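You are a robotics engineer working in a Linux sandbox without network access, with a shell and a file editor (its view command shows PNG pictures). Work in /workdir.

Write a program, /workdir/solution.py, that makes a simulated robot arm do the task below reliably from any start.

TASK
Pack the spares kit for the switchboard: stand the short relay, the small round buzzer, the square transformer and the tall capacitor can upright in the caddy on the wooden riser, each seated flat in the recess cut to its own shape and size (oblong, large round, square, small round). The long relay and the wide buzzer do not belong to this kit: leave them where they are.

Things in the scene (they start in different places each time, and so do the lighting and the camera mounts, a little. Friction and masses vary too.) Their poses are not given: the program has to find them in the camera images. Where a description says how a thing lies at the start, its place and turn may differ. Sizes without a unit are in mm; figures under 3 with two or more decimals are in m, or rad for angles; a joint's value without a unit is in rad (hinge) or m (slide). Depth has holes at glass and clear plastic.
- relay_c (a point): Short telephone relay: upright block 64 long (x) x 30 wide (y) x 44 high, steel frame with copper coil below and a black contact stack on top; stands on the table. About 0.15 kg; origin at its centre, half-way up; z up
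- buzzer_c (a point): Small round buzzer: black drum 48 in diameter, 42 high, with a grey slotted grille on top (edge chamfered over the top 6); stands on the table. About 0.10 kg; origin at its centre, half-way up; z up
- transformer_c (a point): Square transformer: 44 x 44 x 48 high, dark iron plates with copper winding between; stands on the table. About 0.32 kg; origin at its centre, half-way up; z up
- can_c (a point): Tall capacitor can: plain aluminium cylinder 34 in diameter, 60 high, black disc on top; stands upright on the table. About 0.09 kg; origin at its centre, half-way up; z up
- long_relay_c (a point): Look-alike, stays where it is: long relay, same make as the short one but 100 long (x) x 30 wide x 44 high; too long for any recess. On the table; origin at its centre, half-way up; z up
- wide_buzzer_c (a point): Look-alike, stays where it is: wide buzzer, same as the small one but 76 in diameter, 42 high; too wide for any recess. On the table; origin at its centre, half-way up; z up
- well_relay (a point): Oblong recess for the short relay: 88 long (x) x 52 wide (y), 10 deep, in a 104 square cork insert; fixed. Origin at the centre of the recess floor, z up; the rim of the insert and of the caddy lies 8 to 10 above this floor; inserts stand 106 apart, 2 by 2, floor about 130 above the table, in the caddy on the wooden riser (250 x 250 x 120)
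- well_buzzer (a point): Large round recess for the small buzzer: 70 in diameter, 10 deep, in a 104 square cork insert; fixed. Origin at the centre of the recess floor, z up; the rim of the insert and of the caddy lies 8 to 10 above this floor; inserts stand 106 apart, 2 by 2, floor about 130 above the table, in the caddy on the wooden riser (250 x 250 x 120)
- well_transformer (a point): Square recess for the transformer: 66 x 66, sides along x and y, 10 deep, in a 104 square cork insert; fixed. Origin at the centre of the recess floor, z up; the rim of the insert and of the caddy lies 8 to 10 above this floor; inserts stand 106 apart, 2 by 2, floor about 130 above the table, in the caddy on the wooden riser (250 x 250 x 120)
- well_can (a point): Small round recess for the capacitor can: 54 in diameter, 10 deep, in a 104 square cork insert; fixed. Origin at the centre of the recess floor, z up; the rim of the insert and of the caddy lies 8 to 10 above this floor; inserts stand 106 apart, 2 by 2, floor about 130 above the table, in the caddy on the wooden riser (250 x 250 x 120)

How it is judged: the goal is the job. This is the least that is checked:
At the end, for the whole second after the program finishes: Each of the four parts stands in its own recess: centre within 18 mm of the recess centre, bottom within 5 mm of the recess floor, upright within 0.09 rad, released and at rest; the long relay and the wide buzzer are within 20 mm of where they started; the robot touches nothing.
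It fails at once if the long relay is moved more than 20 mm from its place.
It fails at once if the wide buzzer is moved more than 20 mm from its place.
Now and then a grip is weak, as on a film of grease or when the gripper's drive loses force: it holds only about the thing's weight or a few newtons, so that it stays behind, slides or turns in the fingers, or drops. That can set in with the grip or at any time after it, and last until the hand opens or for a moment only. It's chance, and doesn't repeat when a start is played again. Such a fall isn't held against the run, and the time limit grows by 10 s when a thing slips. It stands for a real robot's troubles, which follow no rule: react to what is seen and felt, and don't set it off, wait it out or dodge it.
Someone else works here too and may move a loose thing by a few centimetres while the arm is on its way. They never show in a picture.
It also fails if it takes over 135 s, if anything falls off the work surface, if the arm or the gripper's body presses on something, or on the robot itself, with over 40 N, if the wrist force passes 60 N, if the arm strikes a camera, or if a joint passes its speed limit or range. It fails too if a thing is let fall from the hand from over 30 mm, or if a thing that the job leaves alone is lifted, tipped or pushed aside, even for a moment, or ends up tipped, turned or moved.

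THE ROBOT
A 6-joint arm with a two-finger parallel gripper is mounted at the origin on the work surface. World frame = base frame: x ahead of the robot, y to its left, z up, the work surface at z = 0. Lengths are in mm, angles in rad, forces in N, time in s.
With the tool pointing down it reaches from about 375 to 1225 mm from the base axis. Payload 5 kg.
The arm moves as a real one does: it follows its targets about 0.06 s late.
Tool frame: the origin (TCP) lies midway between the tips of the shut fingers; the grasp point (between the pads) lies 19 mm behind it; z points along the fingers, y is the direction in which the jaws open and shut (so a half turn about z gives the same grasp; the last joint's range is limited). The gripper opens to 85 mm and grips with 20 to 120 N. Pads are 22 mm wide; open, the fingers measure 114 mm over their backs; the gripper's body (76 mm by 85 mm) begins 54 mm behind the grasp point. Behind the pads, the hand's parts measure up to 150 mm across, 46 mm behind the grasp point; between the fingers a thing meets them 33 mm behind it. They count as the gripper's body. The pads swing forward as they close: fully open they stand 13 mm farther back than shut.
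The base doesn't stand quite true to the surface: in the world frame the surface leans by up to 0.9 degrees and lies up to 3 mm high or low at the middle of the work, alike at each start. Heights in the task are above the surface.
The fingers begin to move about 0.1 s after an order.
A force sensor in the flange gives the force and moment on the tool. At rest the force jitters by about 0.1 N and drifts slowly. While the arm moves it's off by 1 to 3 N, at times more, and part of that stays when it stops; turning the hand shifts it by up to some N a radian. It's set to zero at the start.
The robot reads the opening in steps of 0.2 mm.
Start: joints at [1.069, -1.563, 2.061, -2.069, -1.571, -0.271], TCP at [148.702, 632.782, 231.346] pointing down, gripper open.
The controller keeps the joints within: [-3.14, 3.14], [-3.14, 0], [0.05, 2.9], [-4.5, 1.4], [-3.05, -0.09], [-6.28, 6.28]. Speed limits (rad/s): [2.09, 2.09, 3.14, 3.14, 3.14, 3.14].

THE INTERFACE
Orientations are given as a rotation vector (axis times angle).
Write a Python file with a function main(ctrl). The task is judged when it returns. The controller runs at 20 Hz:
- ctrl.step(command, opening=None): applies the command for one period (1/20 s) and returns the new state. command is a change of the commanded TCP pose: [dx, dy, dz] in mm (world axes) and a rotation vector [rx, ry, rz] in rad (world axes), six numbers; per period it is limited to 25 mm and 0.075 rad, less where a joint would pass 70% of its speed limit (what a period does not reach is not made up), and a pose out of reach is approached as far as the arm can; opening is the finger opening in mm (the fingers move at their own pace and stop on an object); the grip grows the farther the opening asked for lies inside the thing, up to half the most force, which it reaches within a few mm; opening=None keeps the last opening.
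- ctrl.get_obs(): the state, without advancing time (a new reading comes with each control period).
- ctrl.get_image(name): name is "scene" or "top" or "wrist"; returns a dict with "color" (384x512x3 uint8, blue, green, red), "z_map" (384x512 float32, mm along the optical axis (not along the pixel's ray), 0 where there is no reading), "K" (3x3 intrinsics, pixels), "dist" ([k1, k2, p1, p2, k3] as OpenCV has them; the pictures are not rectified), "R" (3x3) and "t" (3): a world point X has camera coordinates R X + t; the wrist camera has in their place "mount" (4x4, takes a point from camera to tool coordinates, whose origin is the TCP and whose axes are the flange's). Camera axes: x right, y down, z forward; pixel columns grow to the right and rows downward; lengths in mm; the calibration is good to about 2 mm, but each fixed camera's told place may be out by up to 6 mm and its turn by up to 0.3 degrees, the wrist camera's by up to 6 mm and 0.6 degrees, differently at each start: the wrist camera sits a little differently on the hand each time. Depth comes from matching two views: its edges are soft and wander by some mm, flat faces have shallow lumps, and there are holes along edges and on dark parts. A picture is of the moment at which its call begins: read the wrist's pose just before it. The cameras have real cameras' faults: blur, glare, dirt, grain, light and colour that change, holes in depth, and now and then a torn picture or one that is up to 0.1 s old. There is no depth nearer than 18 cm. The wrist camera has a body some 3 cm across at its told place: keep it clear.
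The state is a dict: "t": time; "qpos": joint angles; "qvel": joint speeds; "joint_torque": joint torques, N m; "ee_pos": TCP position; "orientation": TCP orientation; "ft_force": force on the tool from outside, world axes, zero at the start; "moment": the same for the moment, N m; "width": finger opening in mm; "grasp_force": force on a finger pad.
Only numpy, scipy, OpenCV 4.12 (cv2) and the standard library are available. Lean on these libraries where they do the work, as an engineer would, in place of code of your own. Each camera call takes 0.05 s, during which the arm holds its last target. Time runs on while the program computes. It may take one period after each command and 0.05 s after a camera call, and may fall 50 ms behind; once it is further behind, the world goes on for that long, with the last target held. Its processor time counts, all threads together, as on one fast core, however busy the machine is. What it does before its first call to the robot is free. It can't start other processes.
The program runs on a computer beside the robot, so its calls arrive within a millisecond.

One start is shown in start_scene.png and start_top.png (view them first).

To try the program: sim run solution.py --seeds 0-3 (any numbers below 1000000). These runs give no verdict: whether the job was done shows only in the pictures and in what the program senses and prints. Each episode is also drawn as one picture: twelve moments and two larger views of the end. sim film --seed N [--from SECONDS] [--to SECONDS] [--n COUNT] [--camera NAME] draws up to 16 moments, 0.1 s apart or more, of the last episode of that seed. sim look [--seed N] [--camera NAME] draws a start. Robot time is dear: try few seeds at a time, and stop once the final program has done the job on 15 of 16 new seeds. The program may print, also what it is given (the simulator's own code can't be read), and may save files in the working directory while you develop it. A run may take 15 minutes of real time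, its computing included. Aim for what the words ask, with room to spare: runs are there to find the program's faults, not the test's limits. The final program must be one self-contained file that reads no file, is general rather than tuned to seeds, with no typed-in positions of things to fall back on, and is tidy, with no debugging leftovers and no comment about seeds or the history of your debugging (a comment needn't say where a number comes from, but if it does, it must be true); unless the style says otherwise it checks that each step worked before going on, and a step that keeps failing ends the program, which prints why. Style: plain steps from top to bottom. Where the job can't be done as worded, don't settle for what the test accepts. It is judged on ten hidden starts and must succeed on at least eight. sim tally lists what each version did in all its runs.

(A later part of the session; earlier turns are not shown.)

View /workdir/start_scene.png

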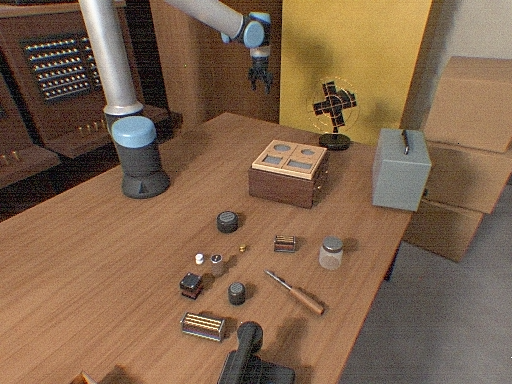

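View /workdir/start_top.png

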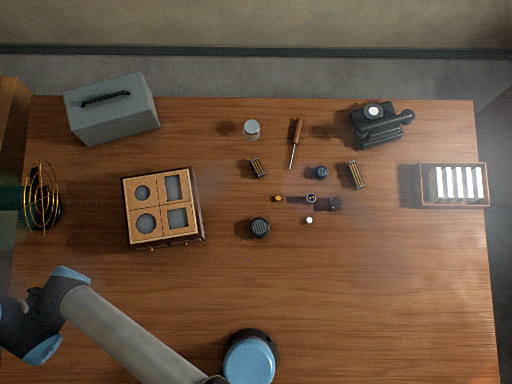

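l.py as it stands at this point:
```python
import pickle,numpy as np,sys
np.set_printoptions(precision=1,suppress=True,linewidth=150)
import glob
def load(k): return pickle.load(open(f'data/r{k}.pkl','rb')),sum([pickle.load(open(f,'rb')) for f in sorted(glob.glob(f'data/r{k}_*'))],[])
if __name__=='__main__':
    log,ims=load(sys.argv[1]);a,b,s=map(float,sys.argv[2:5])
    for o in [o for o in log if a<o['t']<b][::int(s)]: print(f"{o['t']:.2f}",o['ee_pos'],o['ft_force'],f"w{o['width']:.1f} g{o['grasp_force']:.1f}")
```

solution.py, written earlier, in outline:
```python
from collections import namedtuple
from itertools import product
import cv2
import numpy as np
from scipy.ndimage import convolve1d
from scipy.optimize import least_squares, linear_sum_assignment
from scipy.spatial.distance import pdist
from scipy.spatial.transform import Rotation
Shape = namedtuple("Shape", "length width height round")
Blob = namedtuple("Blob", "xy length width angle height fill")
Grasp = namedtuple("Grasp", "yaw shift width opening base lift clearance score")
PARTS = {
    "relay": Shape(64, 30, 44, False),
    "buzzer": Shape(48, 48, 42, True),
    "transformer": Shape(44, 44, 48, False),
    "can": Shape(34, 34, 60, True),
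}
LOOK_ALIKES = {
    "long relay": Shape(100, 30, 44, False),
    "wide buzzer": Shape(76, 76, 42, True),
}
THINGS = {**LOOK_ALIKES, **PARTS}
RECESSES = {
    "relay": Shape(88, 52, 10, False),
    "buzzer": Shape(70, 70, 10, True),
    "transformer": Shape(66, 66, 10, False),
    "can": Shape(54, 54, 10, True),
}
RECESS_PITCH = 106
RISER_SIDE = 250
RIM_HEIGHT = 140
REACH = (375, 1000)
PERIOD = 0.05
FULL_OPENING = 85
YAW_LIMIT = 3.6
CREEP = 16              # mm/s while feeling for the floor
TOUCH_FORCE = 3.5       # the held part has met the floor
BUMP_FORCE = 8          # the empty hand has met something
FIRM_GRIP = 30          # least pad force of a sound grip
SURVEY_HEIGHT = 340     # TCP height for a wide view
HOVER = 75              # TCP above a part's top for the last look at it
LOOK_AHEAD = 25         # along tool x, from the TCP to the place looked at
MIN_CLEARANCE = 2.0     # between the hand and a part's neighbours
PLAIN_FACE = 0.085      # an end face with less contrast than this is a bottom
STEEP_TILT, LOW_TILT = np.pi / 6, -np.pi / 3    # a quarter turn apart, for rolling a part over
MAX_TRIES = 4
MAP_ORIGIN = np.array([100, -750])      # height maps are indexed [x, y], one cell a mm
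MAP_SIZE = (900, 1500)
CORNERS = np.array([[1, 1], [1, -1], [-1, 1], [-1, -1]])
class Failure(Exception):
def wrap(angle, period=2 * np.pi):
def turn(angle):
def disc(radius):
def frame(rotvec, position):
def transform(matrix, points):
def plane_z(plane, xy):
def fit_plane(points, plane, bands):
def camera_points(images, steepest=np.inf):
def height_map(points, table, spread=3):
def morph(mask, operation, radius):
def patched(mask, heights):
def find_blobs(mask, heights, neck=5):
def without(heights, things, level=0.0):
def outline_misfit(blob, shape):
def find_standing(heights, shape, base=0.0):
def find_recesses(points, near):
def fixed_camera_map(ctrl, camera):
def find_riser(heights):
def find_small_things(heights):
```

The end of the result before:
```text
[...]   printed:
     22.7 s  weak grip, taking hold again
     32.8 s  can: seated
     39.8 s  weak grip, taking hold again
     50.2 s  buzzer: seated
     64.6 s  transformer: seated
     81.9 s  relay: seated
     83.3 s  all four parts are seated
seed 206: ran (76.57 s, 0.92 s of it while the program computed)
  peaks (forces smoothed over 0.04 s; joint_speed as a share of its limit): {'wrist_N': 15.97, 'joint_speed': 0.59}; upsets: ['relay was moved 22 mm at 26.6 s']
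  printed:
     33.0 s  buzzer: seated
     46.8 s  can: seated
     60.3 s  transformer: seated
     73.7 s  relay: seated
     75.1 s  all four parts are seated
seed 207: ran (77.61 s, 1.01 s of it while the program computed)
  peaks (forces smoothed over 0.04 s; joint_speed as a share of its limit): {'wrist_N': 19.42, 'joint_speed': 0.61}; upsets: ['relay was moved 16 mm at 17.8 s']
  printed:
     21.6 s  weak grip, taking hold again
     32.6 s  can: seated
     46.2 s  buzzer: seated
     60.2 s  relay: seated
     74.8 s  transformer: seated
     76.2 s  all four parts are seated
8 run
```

```bash
cd /workdir; sim run solution.py --seeds 208-215 | grep -v drawn; python3 - <<'E'
import cv2,glob,numpy as np
for n,lo in(('m.png',200),('m2.png',208)):
    im=[cv2.resize(cv2.imread(glob.glob(f'pics/film_*_{s}.png')[0])[675:],(960,360),interpolation=cv2.INTER_AREA) for s in range(lo,lo+8)]
    cv2.imwrite(n,np.vstack([np.hstack(im[i:i+2]) for i in range(0,8,2)]))
E
sim tally | tail -12
```

View /workdir/m.png

View /workdir/m2.png

```text
seed 208: ran (81.45 s, 0.95 s of it while the program computed)
  peaks (forces smoothed over 0.04 s; joint_speed as a share of its limit): {'wrist_N': 15.43, 'joint_speed': 0.62}
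  printed:
     33.5 s  buzzer: seated
     47.4 s  can: seated
     60.6 s  relay: seated
     67.5 s  weak grip, taking hold again
     78.5 s  transformer: seated
     79.9 s  all four parts are seated
seed 209: ran (74.23 s, 0.58 s of it while the program computed)
  peaks (forces smoothed over 0.04 s; joint_speed as a share of its limit): {'wrist_N': 15.28, 'joint_speed': 0.62}
  printed:
     29.3 s  buzzer: seated
     43.1 s  can: seated
     57.0 s  relay: seated
     71.4 s  transformer: seated
     72.8 s  all four parts are seated
seed 210: ran (73.82 s, 0.87 s of it while the program computed)
  peaks (forces smoothed over 0.04 s; joint_speed as a share of its limit): {'wrist_N': 21.78, 'joint_speed': 0.61}; upsets: ['relay was moved 23 mm at 22.6 s']
  printed:
     29.0 s  buzzer: seated
     43.7 s  can: seated
     57.3 s  relay: seated
     71.0 s  transformer: seated
     72.4 s  all four parts are seated
seed 211: ran (75.35 s, 1.1 s of it while the program computed)
  peaks (forces smoothed over 0.04 s; joint_speed as a share of its limit): {'wrist_N': 16.46, 'joint_speed': 0.6}; upsets: ['relay was moved 22 mm at 17.1 s']
  printed:
     30.1 s  transformer: seated
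     44.5 s  buzzer: seated
     58.4 s  can: seated
     72.5 s  relay: seated
     73.9 s  all four parts are seated
seed 212: ran (82.42 s, 1.02 s of it while the program computed)
  peaks (forces smoothed over 0.04 s; joint_speed as a share of its limit): {'wrist_N': 18.1, 'joint_speed': 0.64}
  printed:
     26.6 s  weak grip, taking hold again
     37.5 s  buzzer: seated
     51.4 s  relay: seated
     65.4 s  transformer: seated
     79.5 s  can: seated
     80.9 s  all four parts are seated
seed 213: ran (71.23 s, 0.78 s of it while the program computed)
  peaks (forces smoothed over 0.04 s; joint_speed as a share of its limit): {'wrist_N': 15.61, 'joint_speed': 0.64}
  printed:
     26.7 s  transformer: seated
     40.9 s  can: seated
     55.0 s  buzzer: seated
     68.4 s  relay: seated
     69.8 s  all four parts are seated
seed 214: ran (72.53 s, 0.57 s of it while the program computed)
  peaks (forces smoothed over 0.04 s; joint_speed as a share of its limit): {'wrist_N': 15.47, 'joint_speed': 0.62}; upsets: ['relay was moved 24 mm at 13.7 s']
  printed:
     25.9 s  buzzer: seated
     39.4 s  can: seated
     53.3 s  transformer: seated
     69.7 s  relay: seated
     71.1 s  all four parts are seated
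seed 215: ran (81.62 s, 1.32 s of it while the program computed)
  peaks (forces smoothed over 0.04 s; joint_speed as a share of its limit): {'wrist_N': 15.79, 'joint_speed': 0.61}; upsets: ['relay was moved 25 mm at 50.1 s']
  printed:
     34.9 s  buzzer: seated
     48.7 s  transformer: seated
     65.3 s  relay: seated
     78.7 s  can: seated
     80.1 s  all four parts are seated
8 run
version 2, probe.py: 3 runs, on seeds 1,5-6; peak wrist force 4 N, highest fall 0 mm, largest shift of a thing to be left alone 0 mm
version 3, dev.py: 3 runs, on seeds 0-2; peak wrist force 21 N, highest fall 0 mm, largest shift of a thing to be left alone 0 mm
version 4, dev.py: 6 runs, on seeds 3-8; peak wrist force 22 N, highest fall 0 mm, largest shift of a thing to be left alone 0 mm
version 5, dev.py: 1 runs, on seeds 4; peak wrist force 17 N, highest fall 172 mm, largest shift of a thing to be left alone 0 mm
version 6, dev.py: 3 runs, on seeds 9-11; peak wrist force 34 N, highest fall 157 mm, largest shift of a thing to be left alone 92 mm
version 7, dev.py: 1 runs, on seeds 12; peak wrist force 23 N, highest fall 121 mm, largest shift of a thing to be left alone 0 mm
version 8, dev.py: 1 runs, on seeds 13; peak wrist force 17 N, highest fall 100 mm, largest shift of a thing to be left alone 0 mm
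version 9, dev.py: 1 runs, on seeds 14; peak wrist force 21 N, highest fall 119 mm, largest shift of a thing to be left alone 76 mm
version 10, solution.py: 10 runs, on seeds 100-109; peak wrist force 23 N, highest fall 0 mm, largest shift of a thing to be left alone 0 mm
version 11, dev.py: 2 runs, on seeds 106-107; peak wrist force 2 N, highest fall 0 mm, largest shift of a thing to be left alone 0 mm
version 12, dev.py: 1 runs, on seeds 107; peak wrist force 14 N, highest fall 0 mm, largest shift of a thing to be left alone 0 mm
version 13, solution.py as it stands: 16 runs, on seeds 200-215; peak wrist force 22 N, highest fall 0 mm, largest shift of a thing to be left alone 0 mm
```

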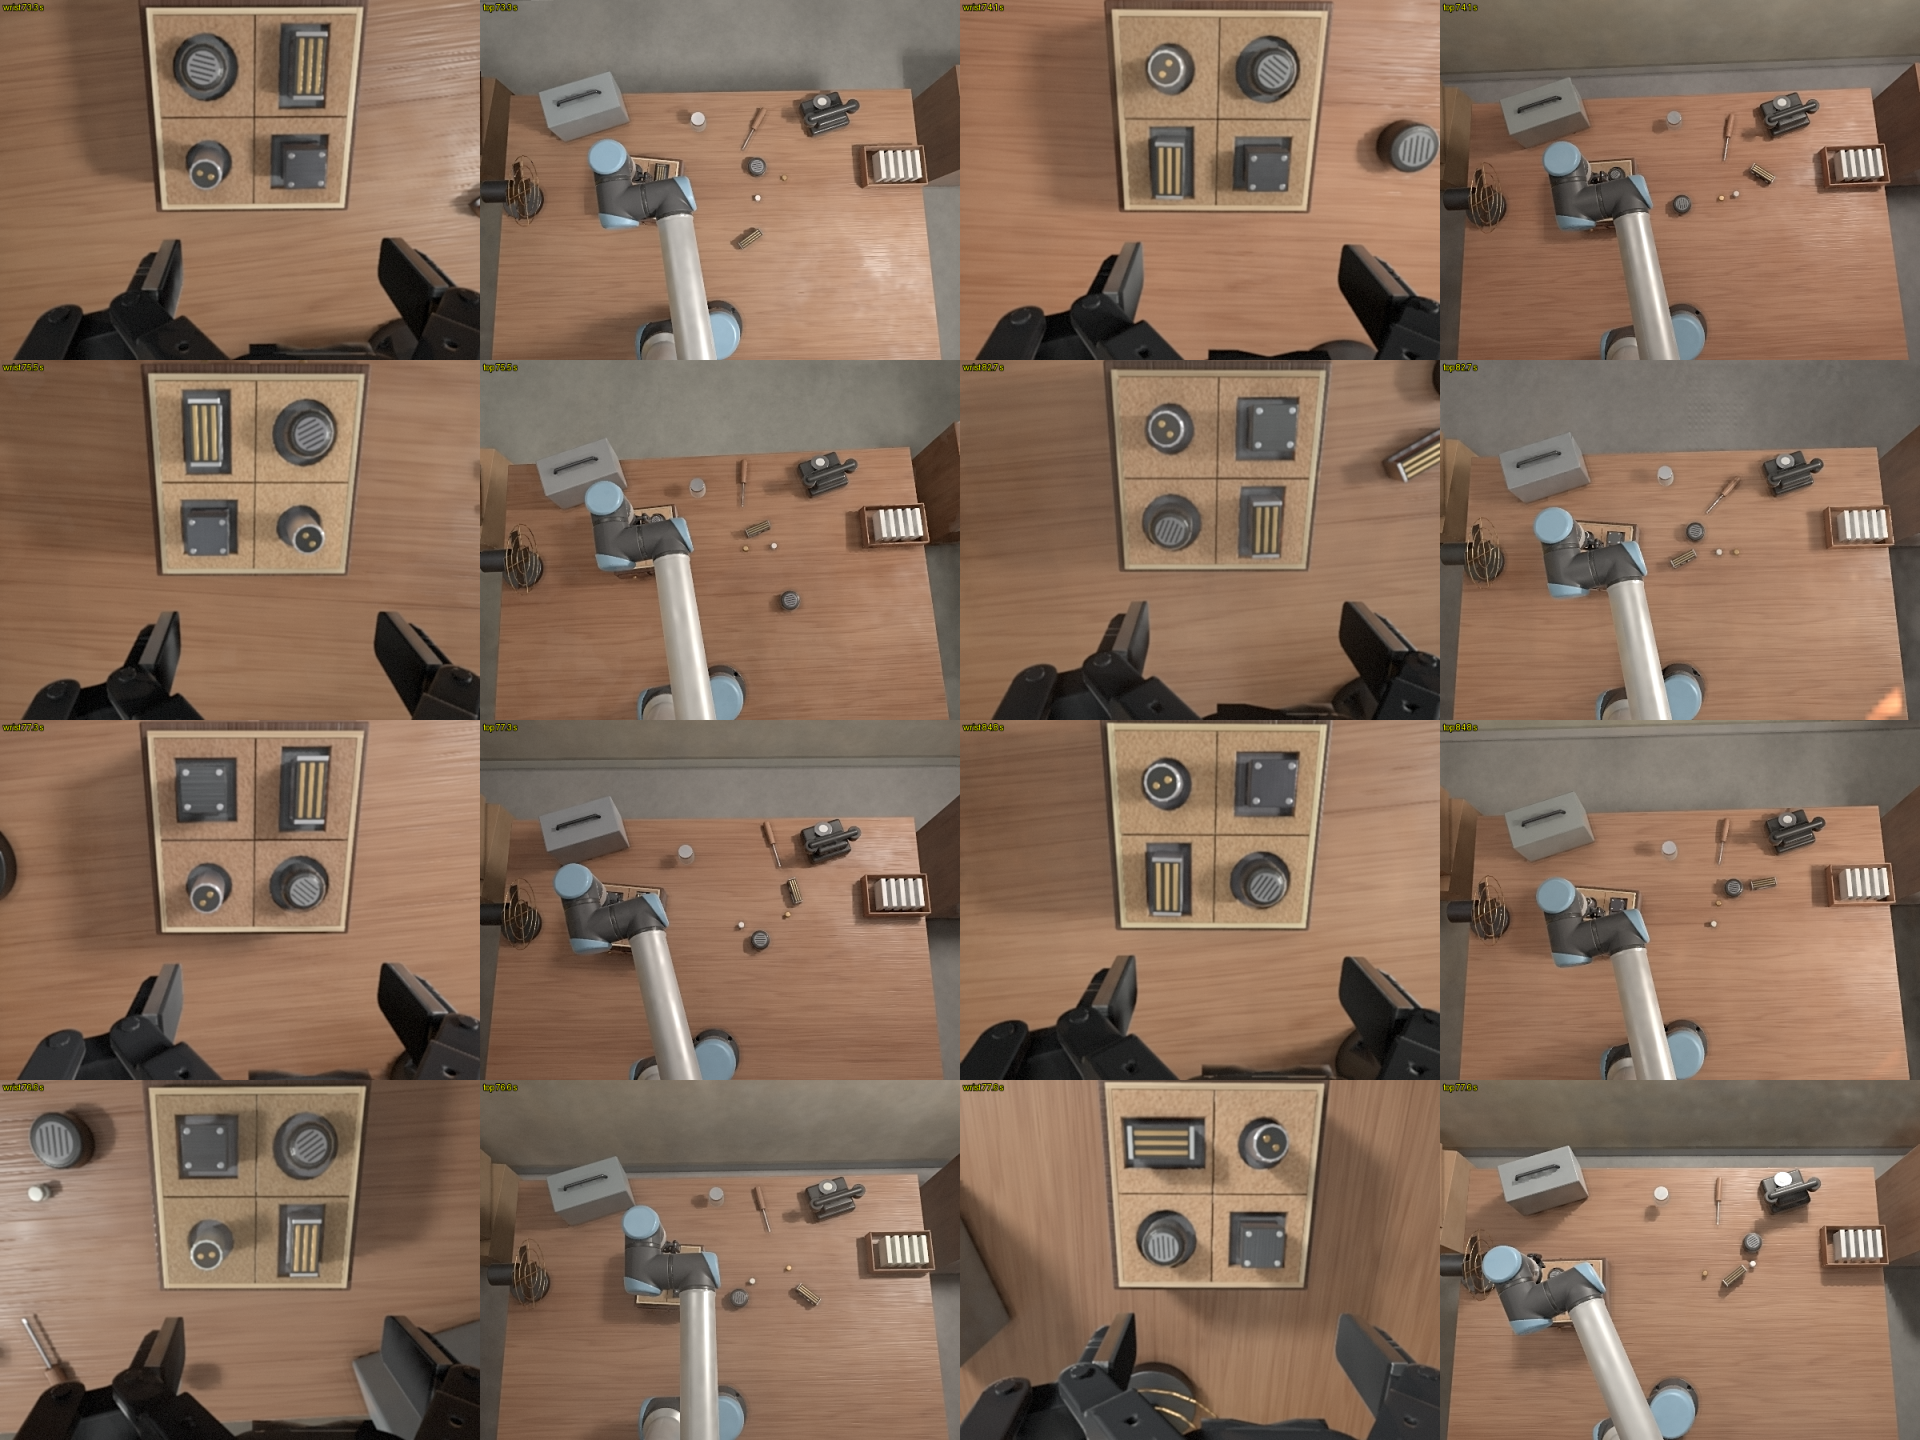

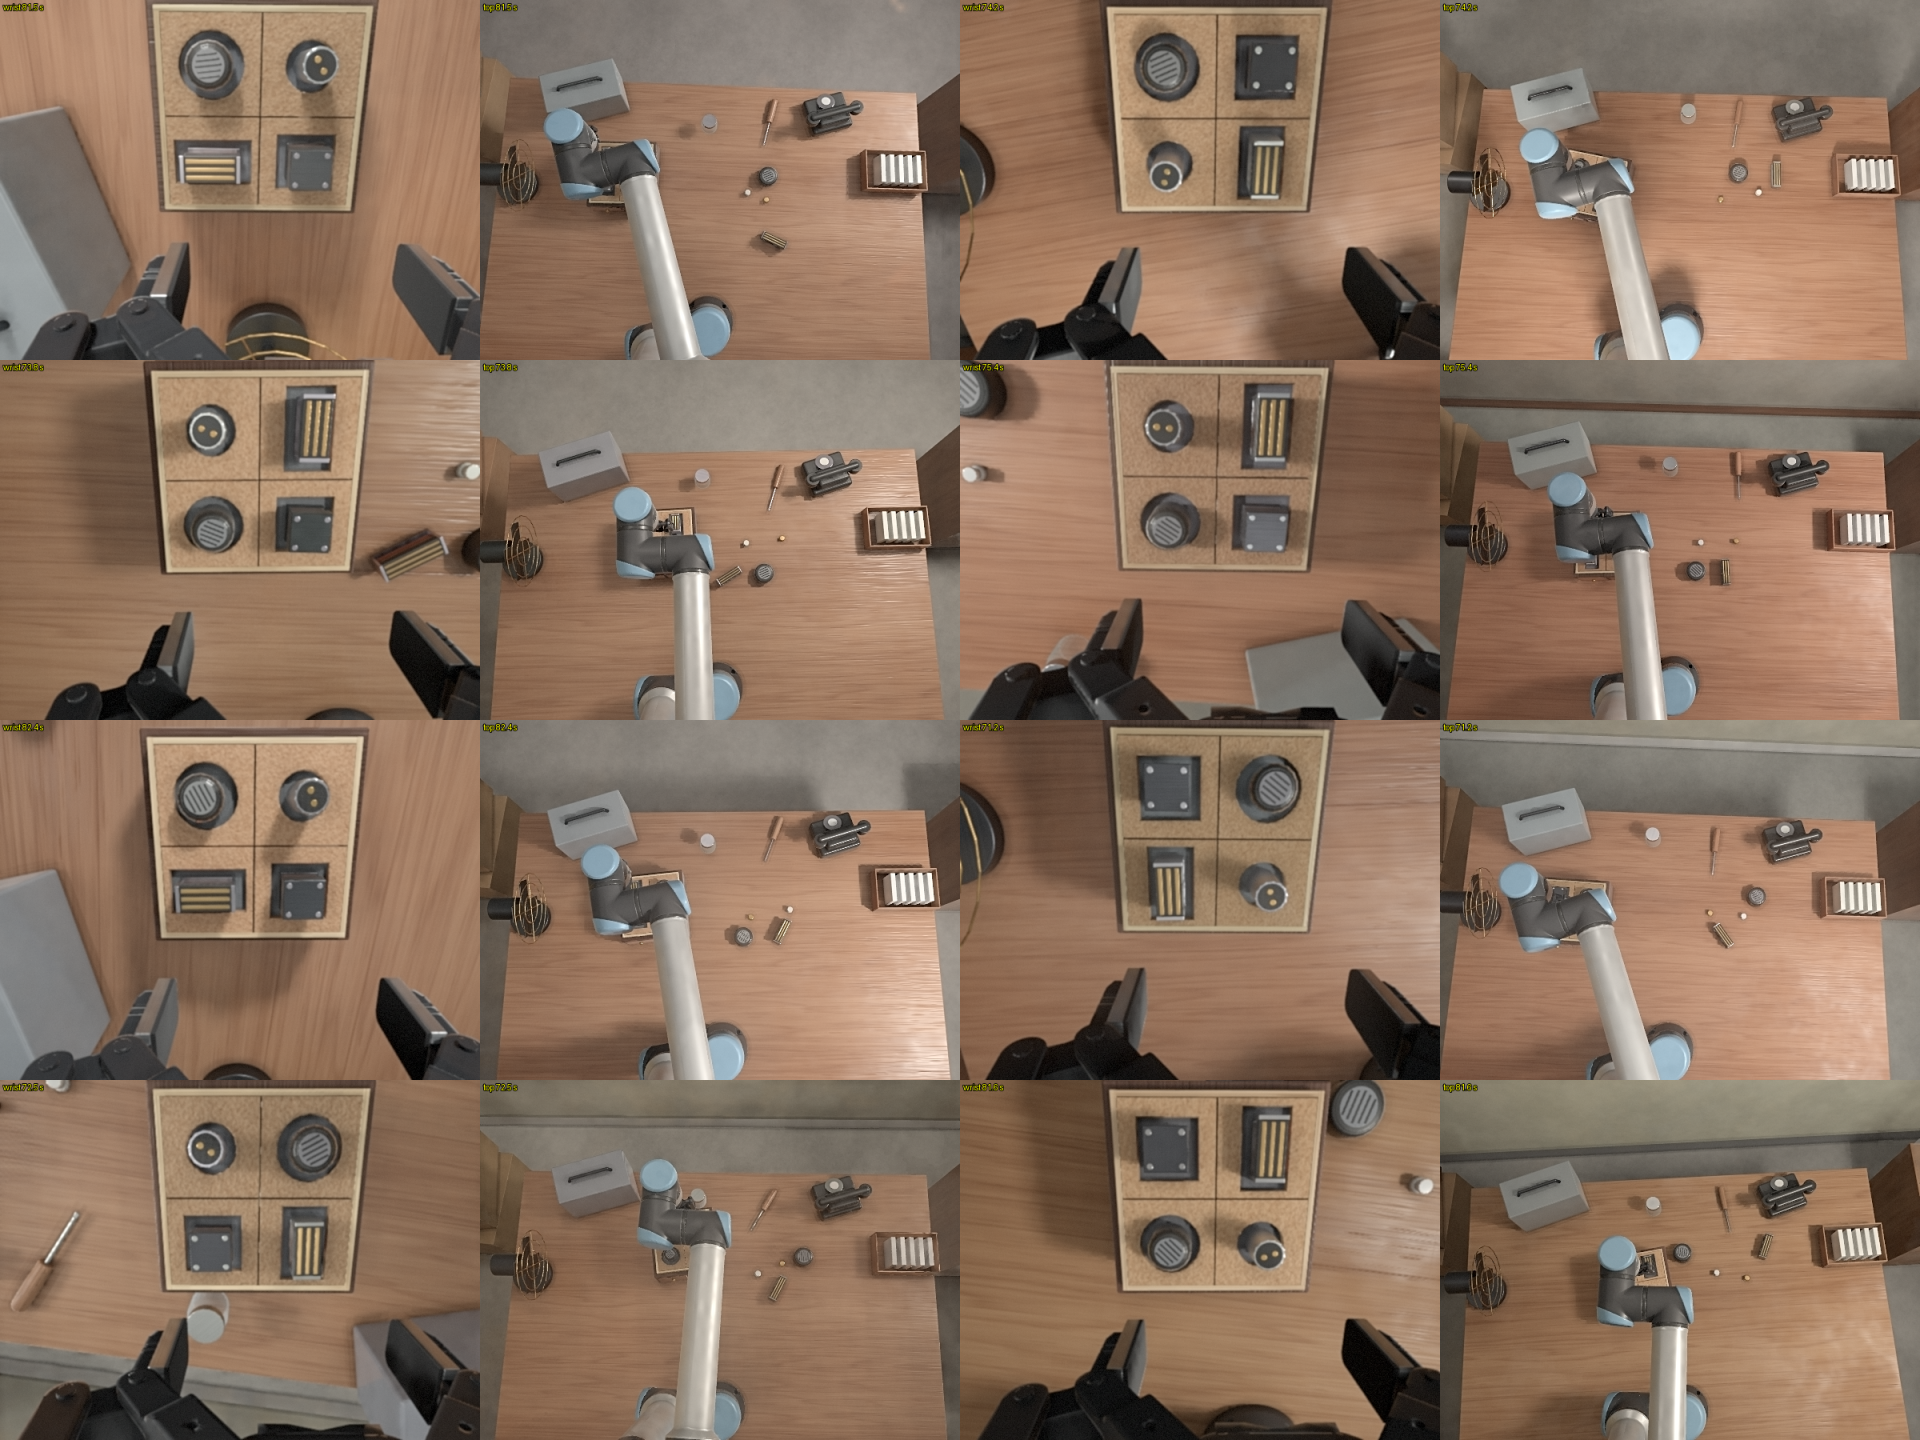

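```bash
cd /workdir; cat > t5.py <<'E'
from solution import *
from l import load
rows=[]
for k,ts in((70925,[62,77,200]),(9080,[19,25,84,92,200]),(63709,[22,43,70,200]),(78576,[18,25,200])):
    log,ims=load(k)
    class C:
        def get_obs(s): return s.q[0][1]
        def get_image(s,n): return s.q.pop(0)[2]
    w=[x for x in ims if x[0]=='wrist' and x[1]['grasp_force']<1 and x[1]['ee_pos'][2]>90 and x[1]['t']>9.5];print(k);known=[]
    for x in w[::3]:
        P=transform(frame(x[1]['orientation'],x[1]['ee_pos'])@x[2]['mount'],camera_points([x[2]],3));H=height_map(P,fit_plane(P[::40],np.zeros(3),(20,8,3)))
        for b in find_blobs(patched(H>10,H),H,4):
            if 11<b.height<30 and b.length<40 and b.width>12 and 300<b.xy[0]<740 and -500<b.xy[1]<150:
                m=[e for e in known if np.linalg.norm(e[0]-b.xy)<14]
                if m:m[0][1].append(round(x[1]['t']))
                else:known.append((b.xy.round(),[round(x[1]['t'])],round(b.height)))
    for e in known:print('  ',e)
E
python3 t5.py; sim film --seed 14 --from 66.5 --to 70.5 --n 8
```

```text
70925
   (array([495., -90.]), [10, 12, 15, 45, 59, 72, 74, 76, 120], 23)
   (array([ 489., -239.]), [10, 12, 13, 15, 32, 45, 76, 90], 16)
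   (array([630., -83.]), [118], 24)
9080
   (array([ 528., -107.]), [11, 12, 23, 90, 92], 17)
   (array([ 500., -237.]), [11, 12, 38, 39, 104], 21)
   (array([ 566., -224.]), [38], 23)
   (array([ 598., -216.]), [41, 123], 27)
   (array([ 586., -202.]), [90], 28)
63709
   (array([ 552., -290.]), [11, 14, 64, 89], 16)
   (array([522., -18.]), [11, 12, 14, 15, 20], 24)
   (array([ 528., -110.]), [64], 23)
   (array([ 388., -329.]), [90], 26)
   (array([ 421., -313.]), [93], 28)
78576
   (array([ 553., -113.]), [11, 12, 14, 23, 25, 27, 28, 30, 32, 34, 35, 37, 39, 41, 42], 23)
   (array([ 490., -302.]), [11, 12, 14], 17)
   (array([ 454., -376.]), [12], 27)
   (array([ 404., -328.]), [14], 26)
picture: /workdir/pics/part_2_14.png
```

```bash
cd /workdir; python3 - <<'E'
from l import *
import cv2
out=[]
for k,ts in((70925,[10.5,72,74.5,76.2]),(63709,[11,20,28.6,42])):
    log,ims=load(k);w=[x for x in ims if x[0]=='wrist']
    for t in ts:
        x=min(w,key=lambda x:abs(x[1]['t']-t));im=x[2]['color'].copy();cv2.putText(im,f"{k} {x[1]['t']:.1f} {x[1]['ee_pos'].round()}",(5,20),0,.6,(0,255,255),2);out.append(im)
cv2.imwrite('m.png',np.vstack([np.hstack(out[i:i+4]) for i in(0,4)]))
E
```

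View /workdir/m.png

View /workdir/pics/part_2_14.png

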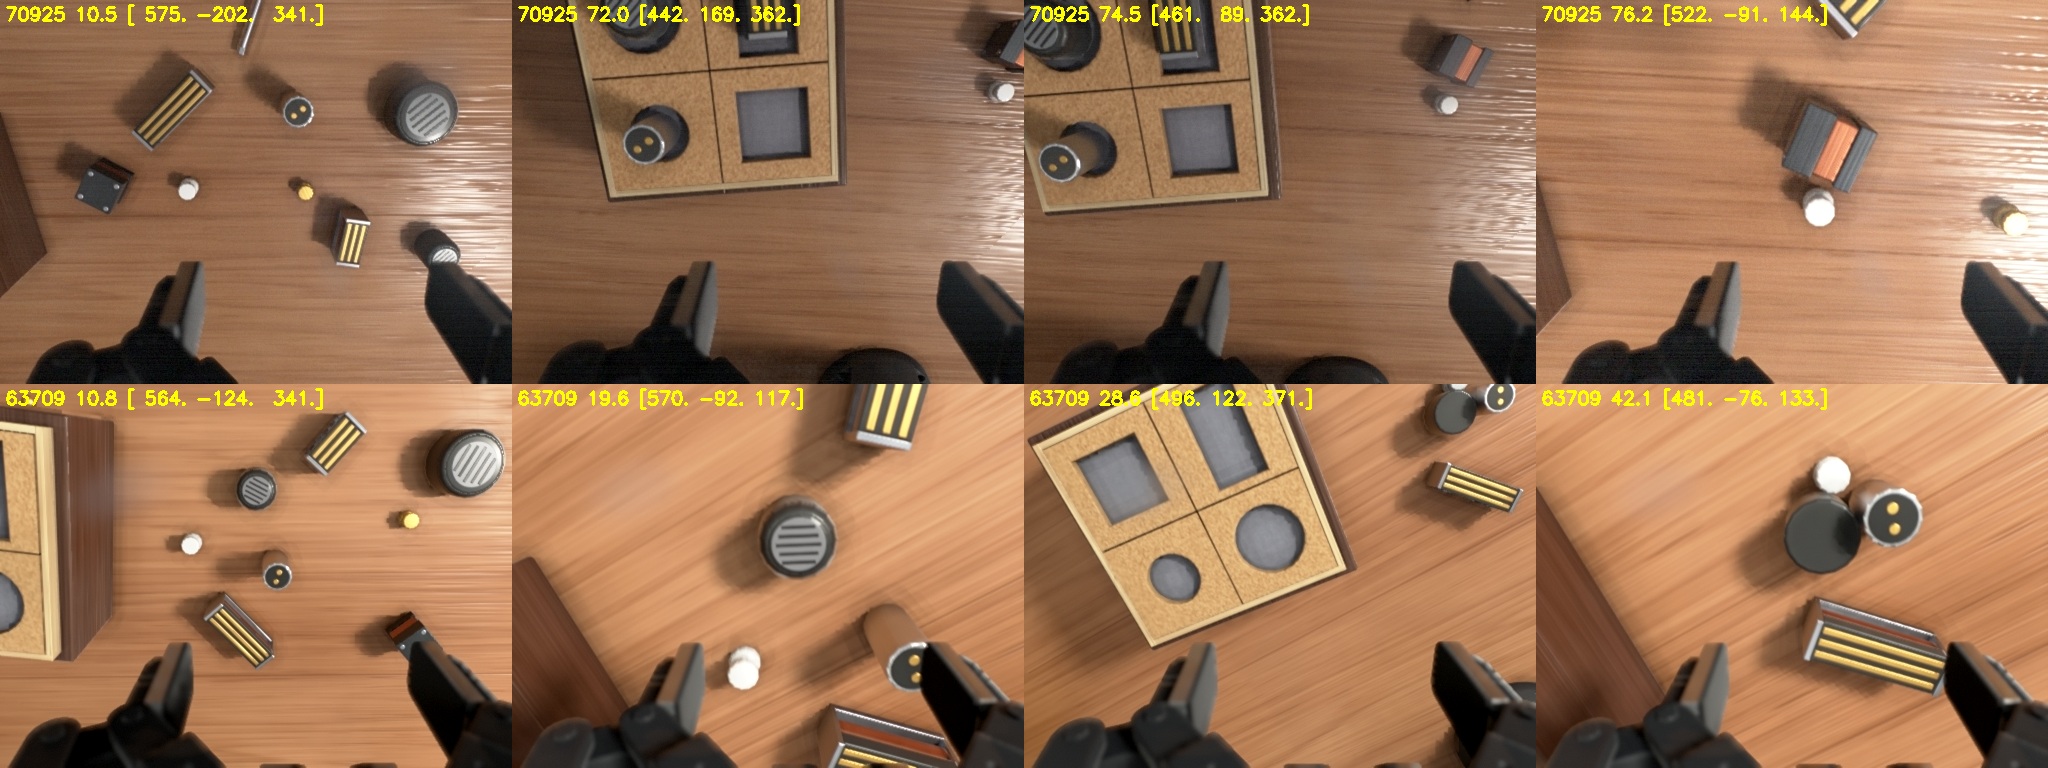

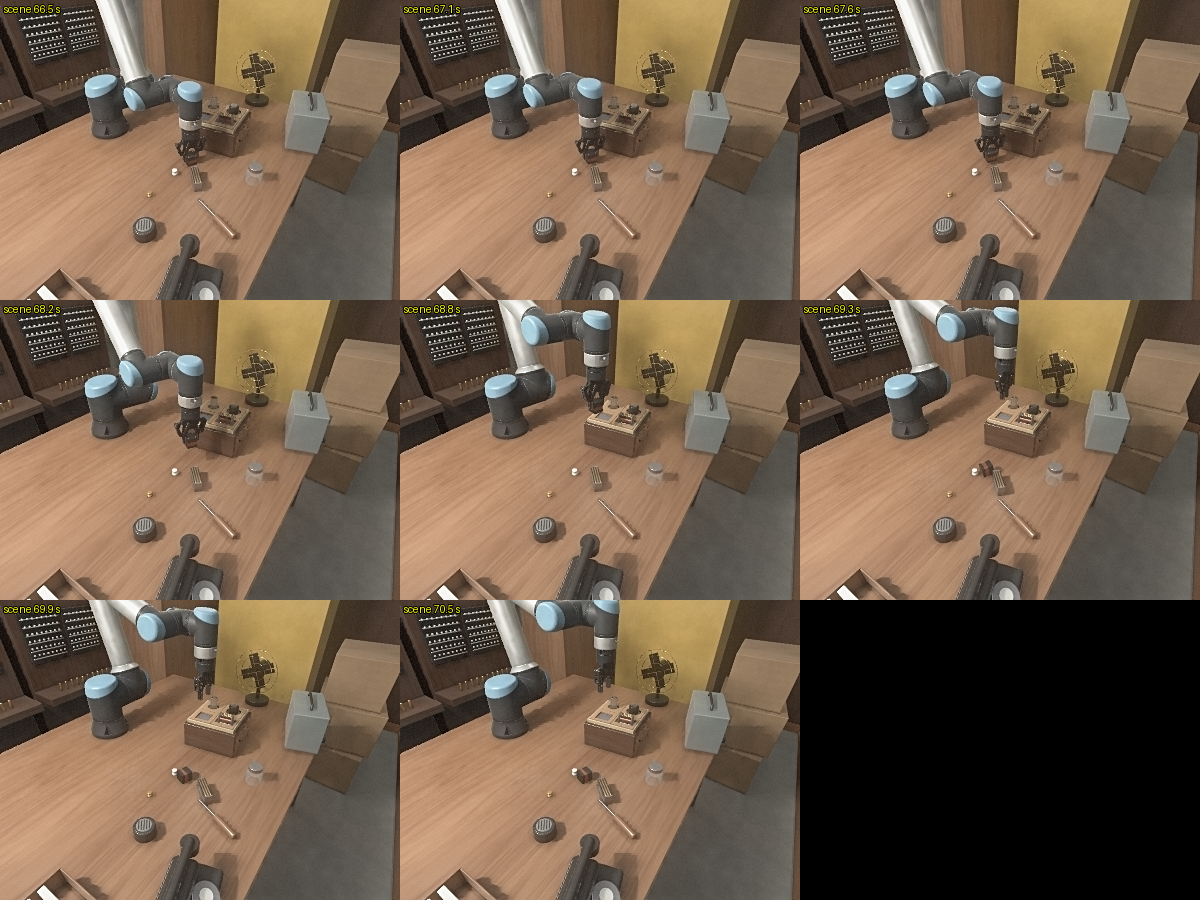

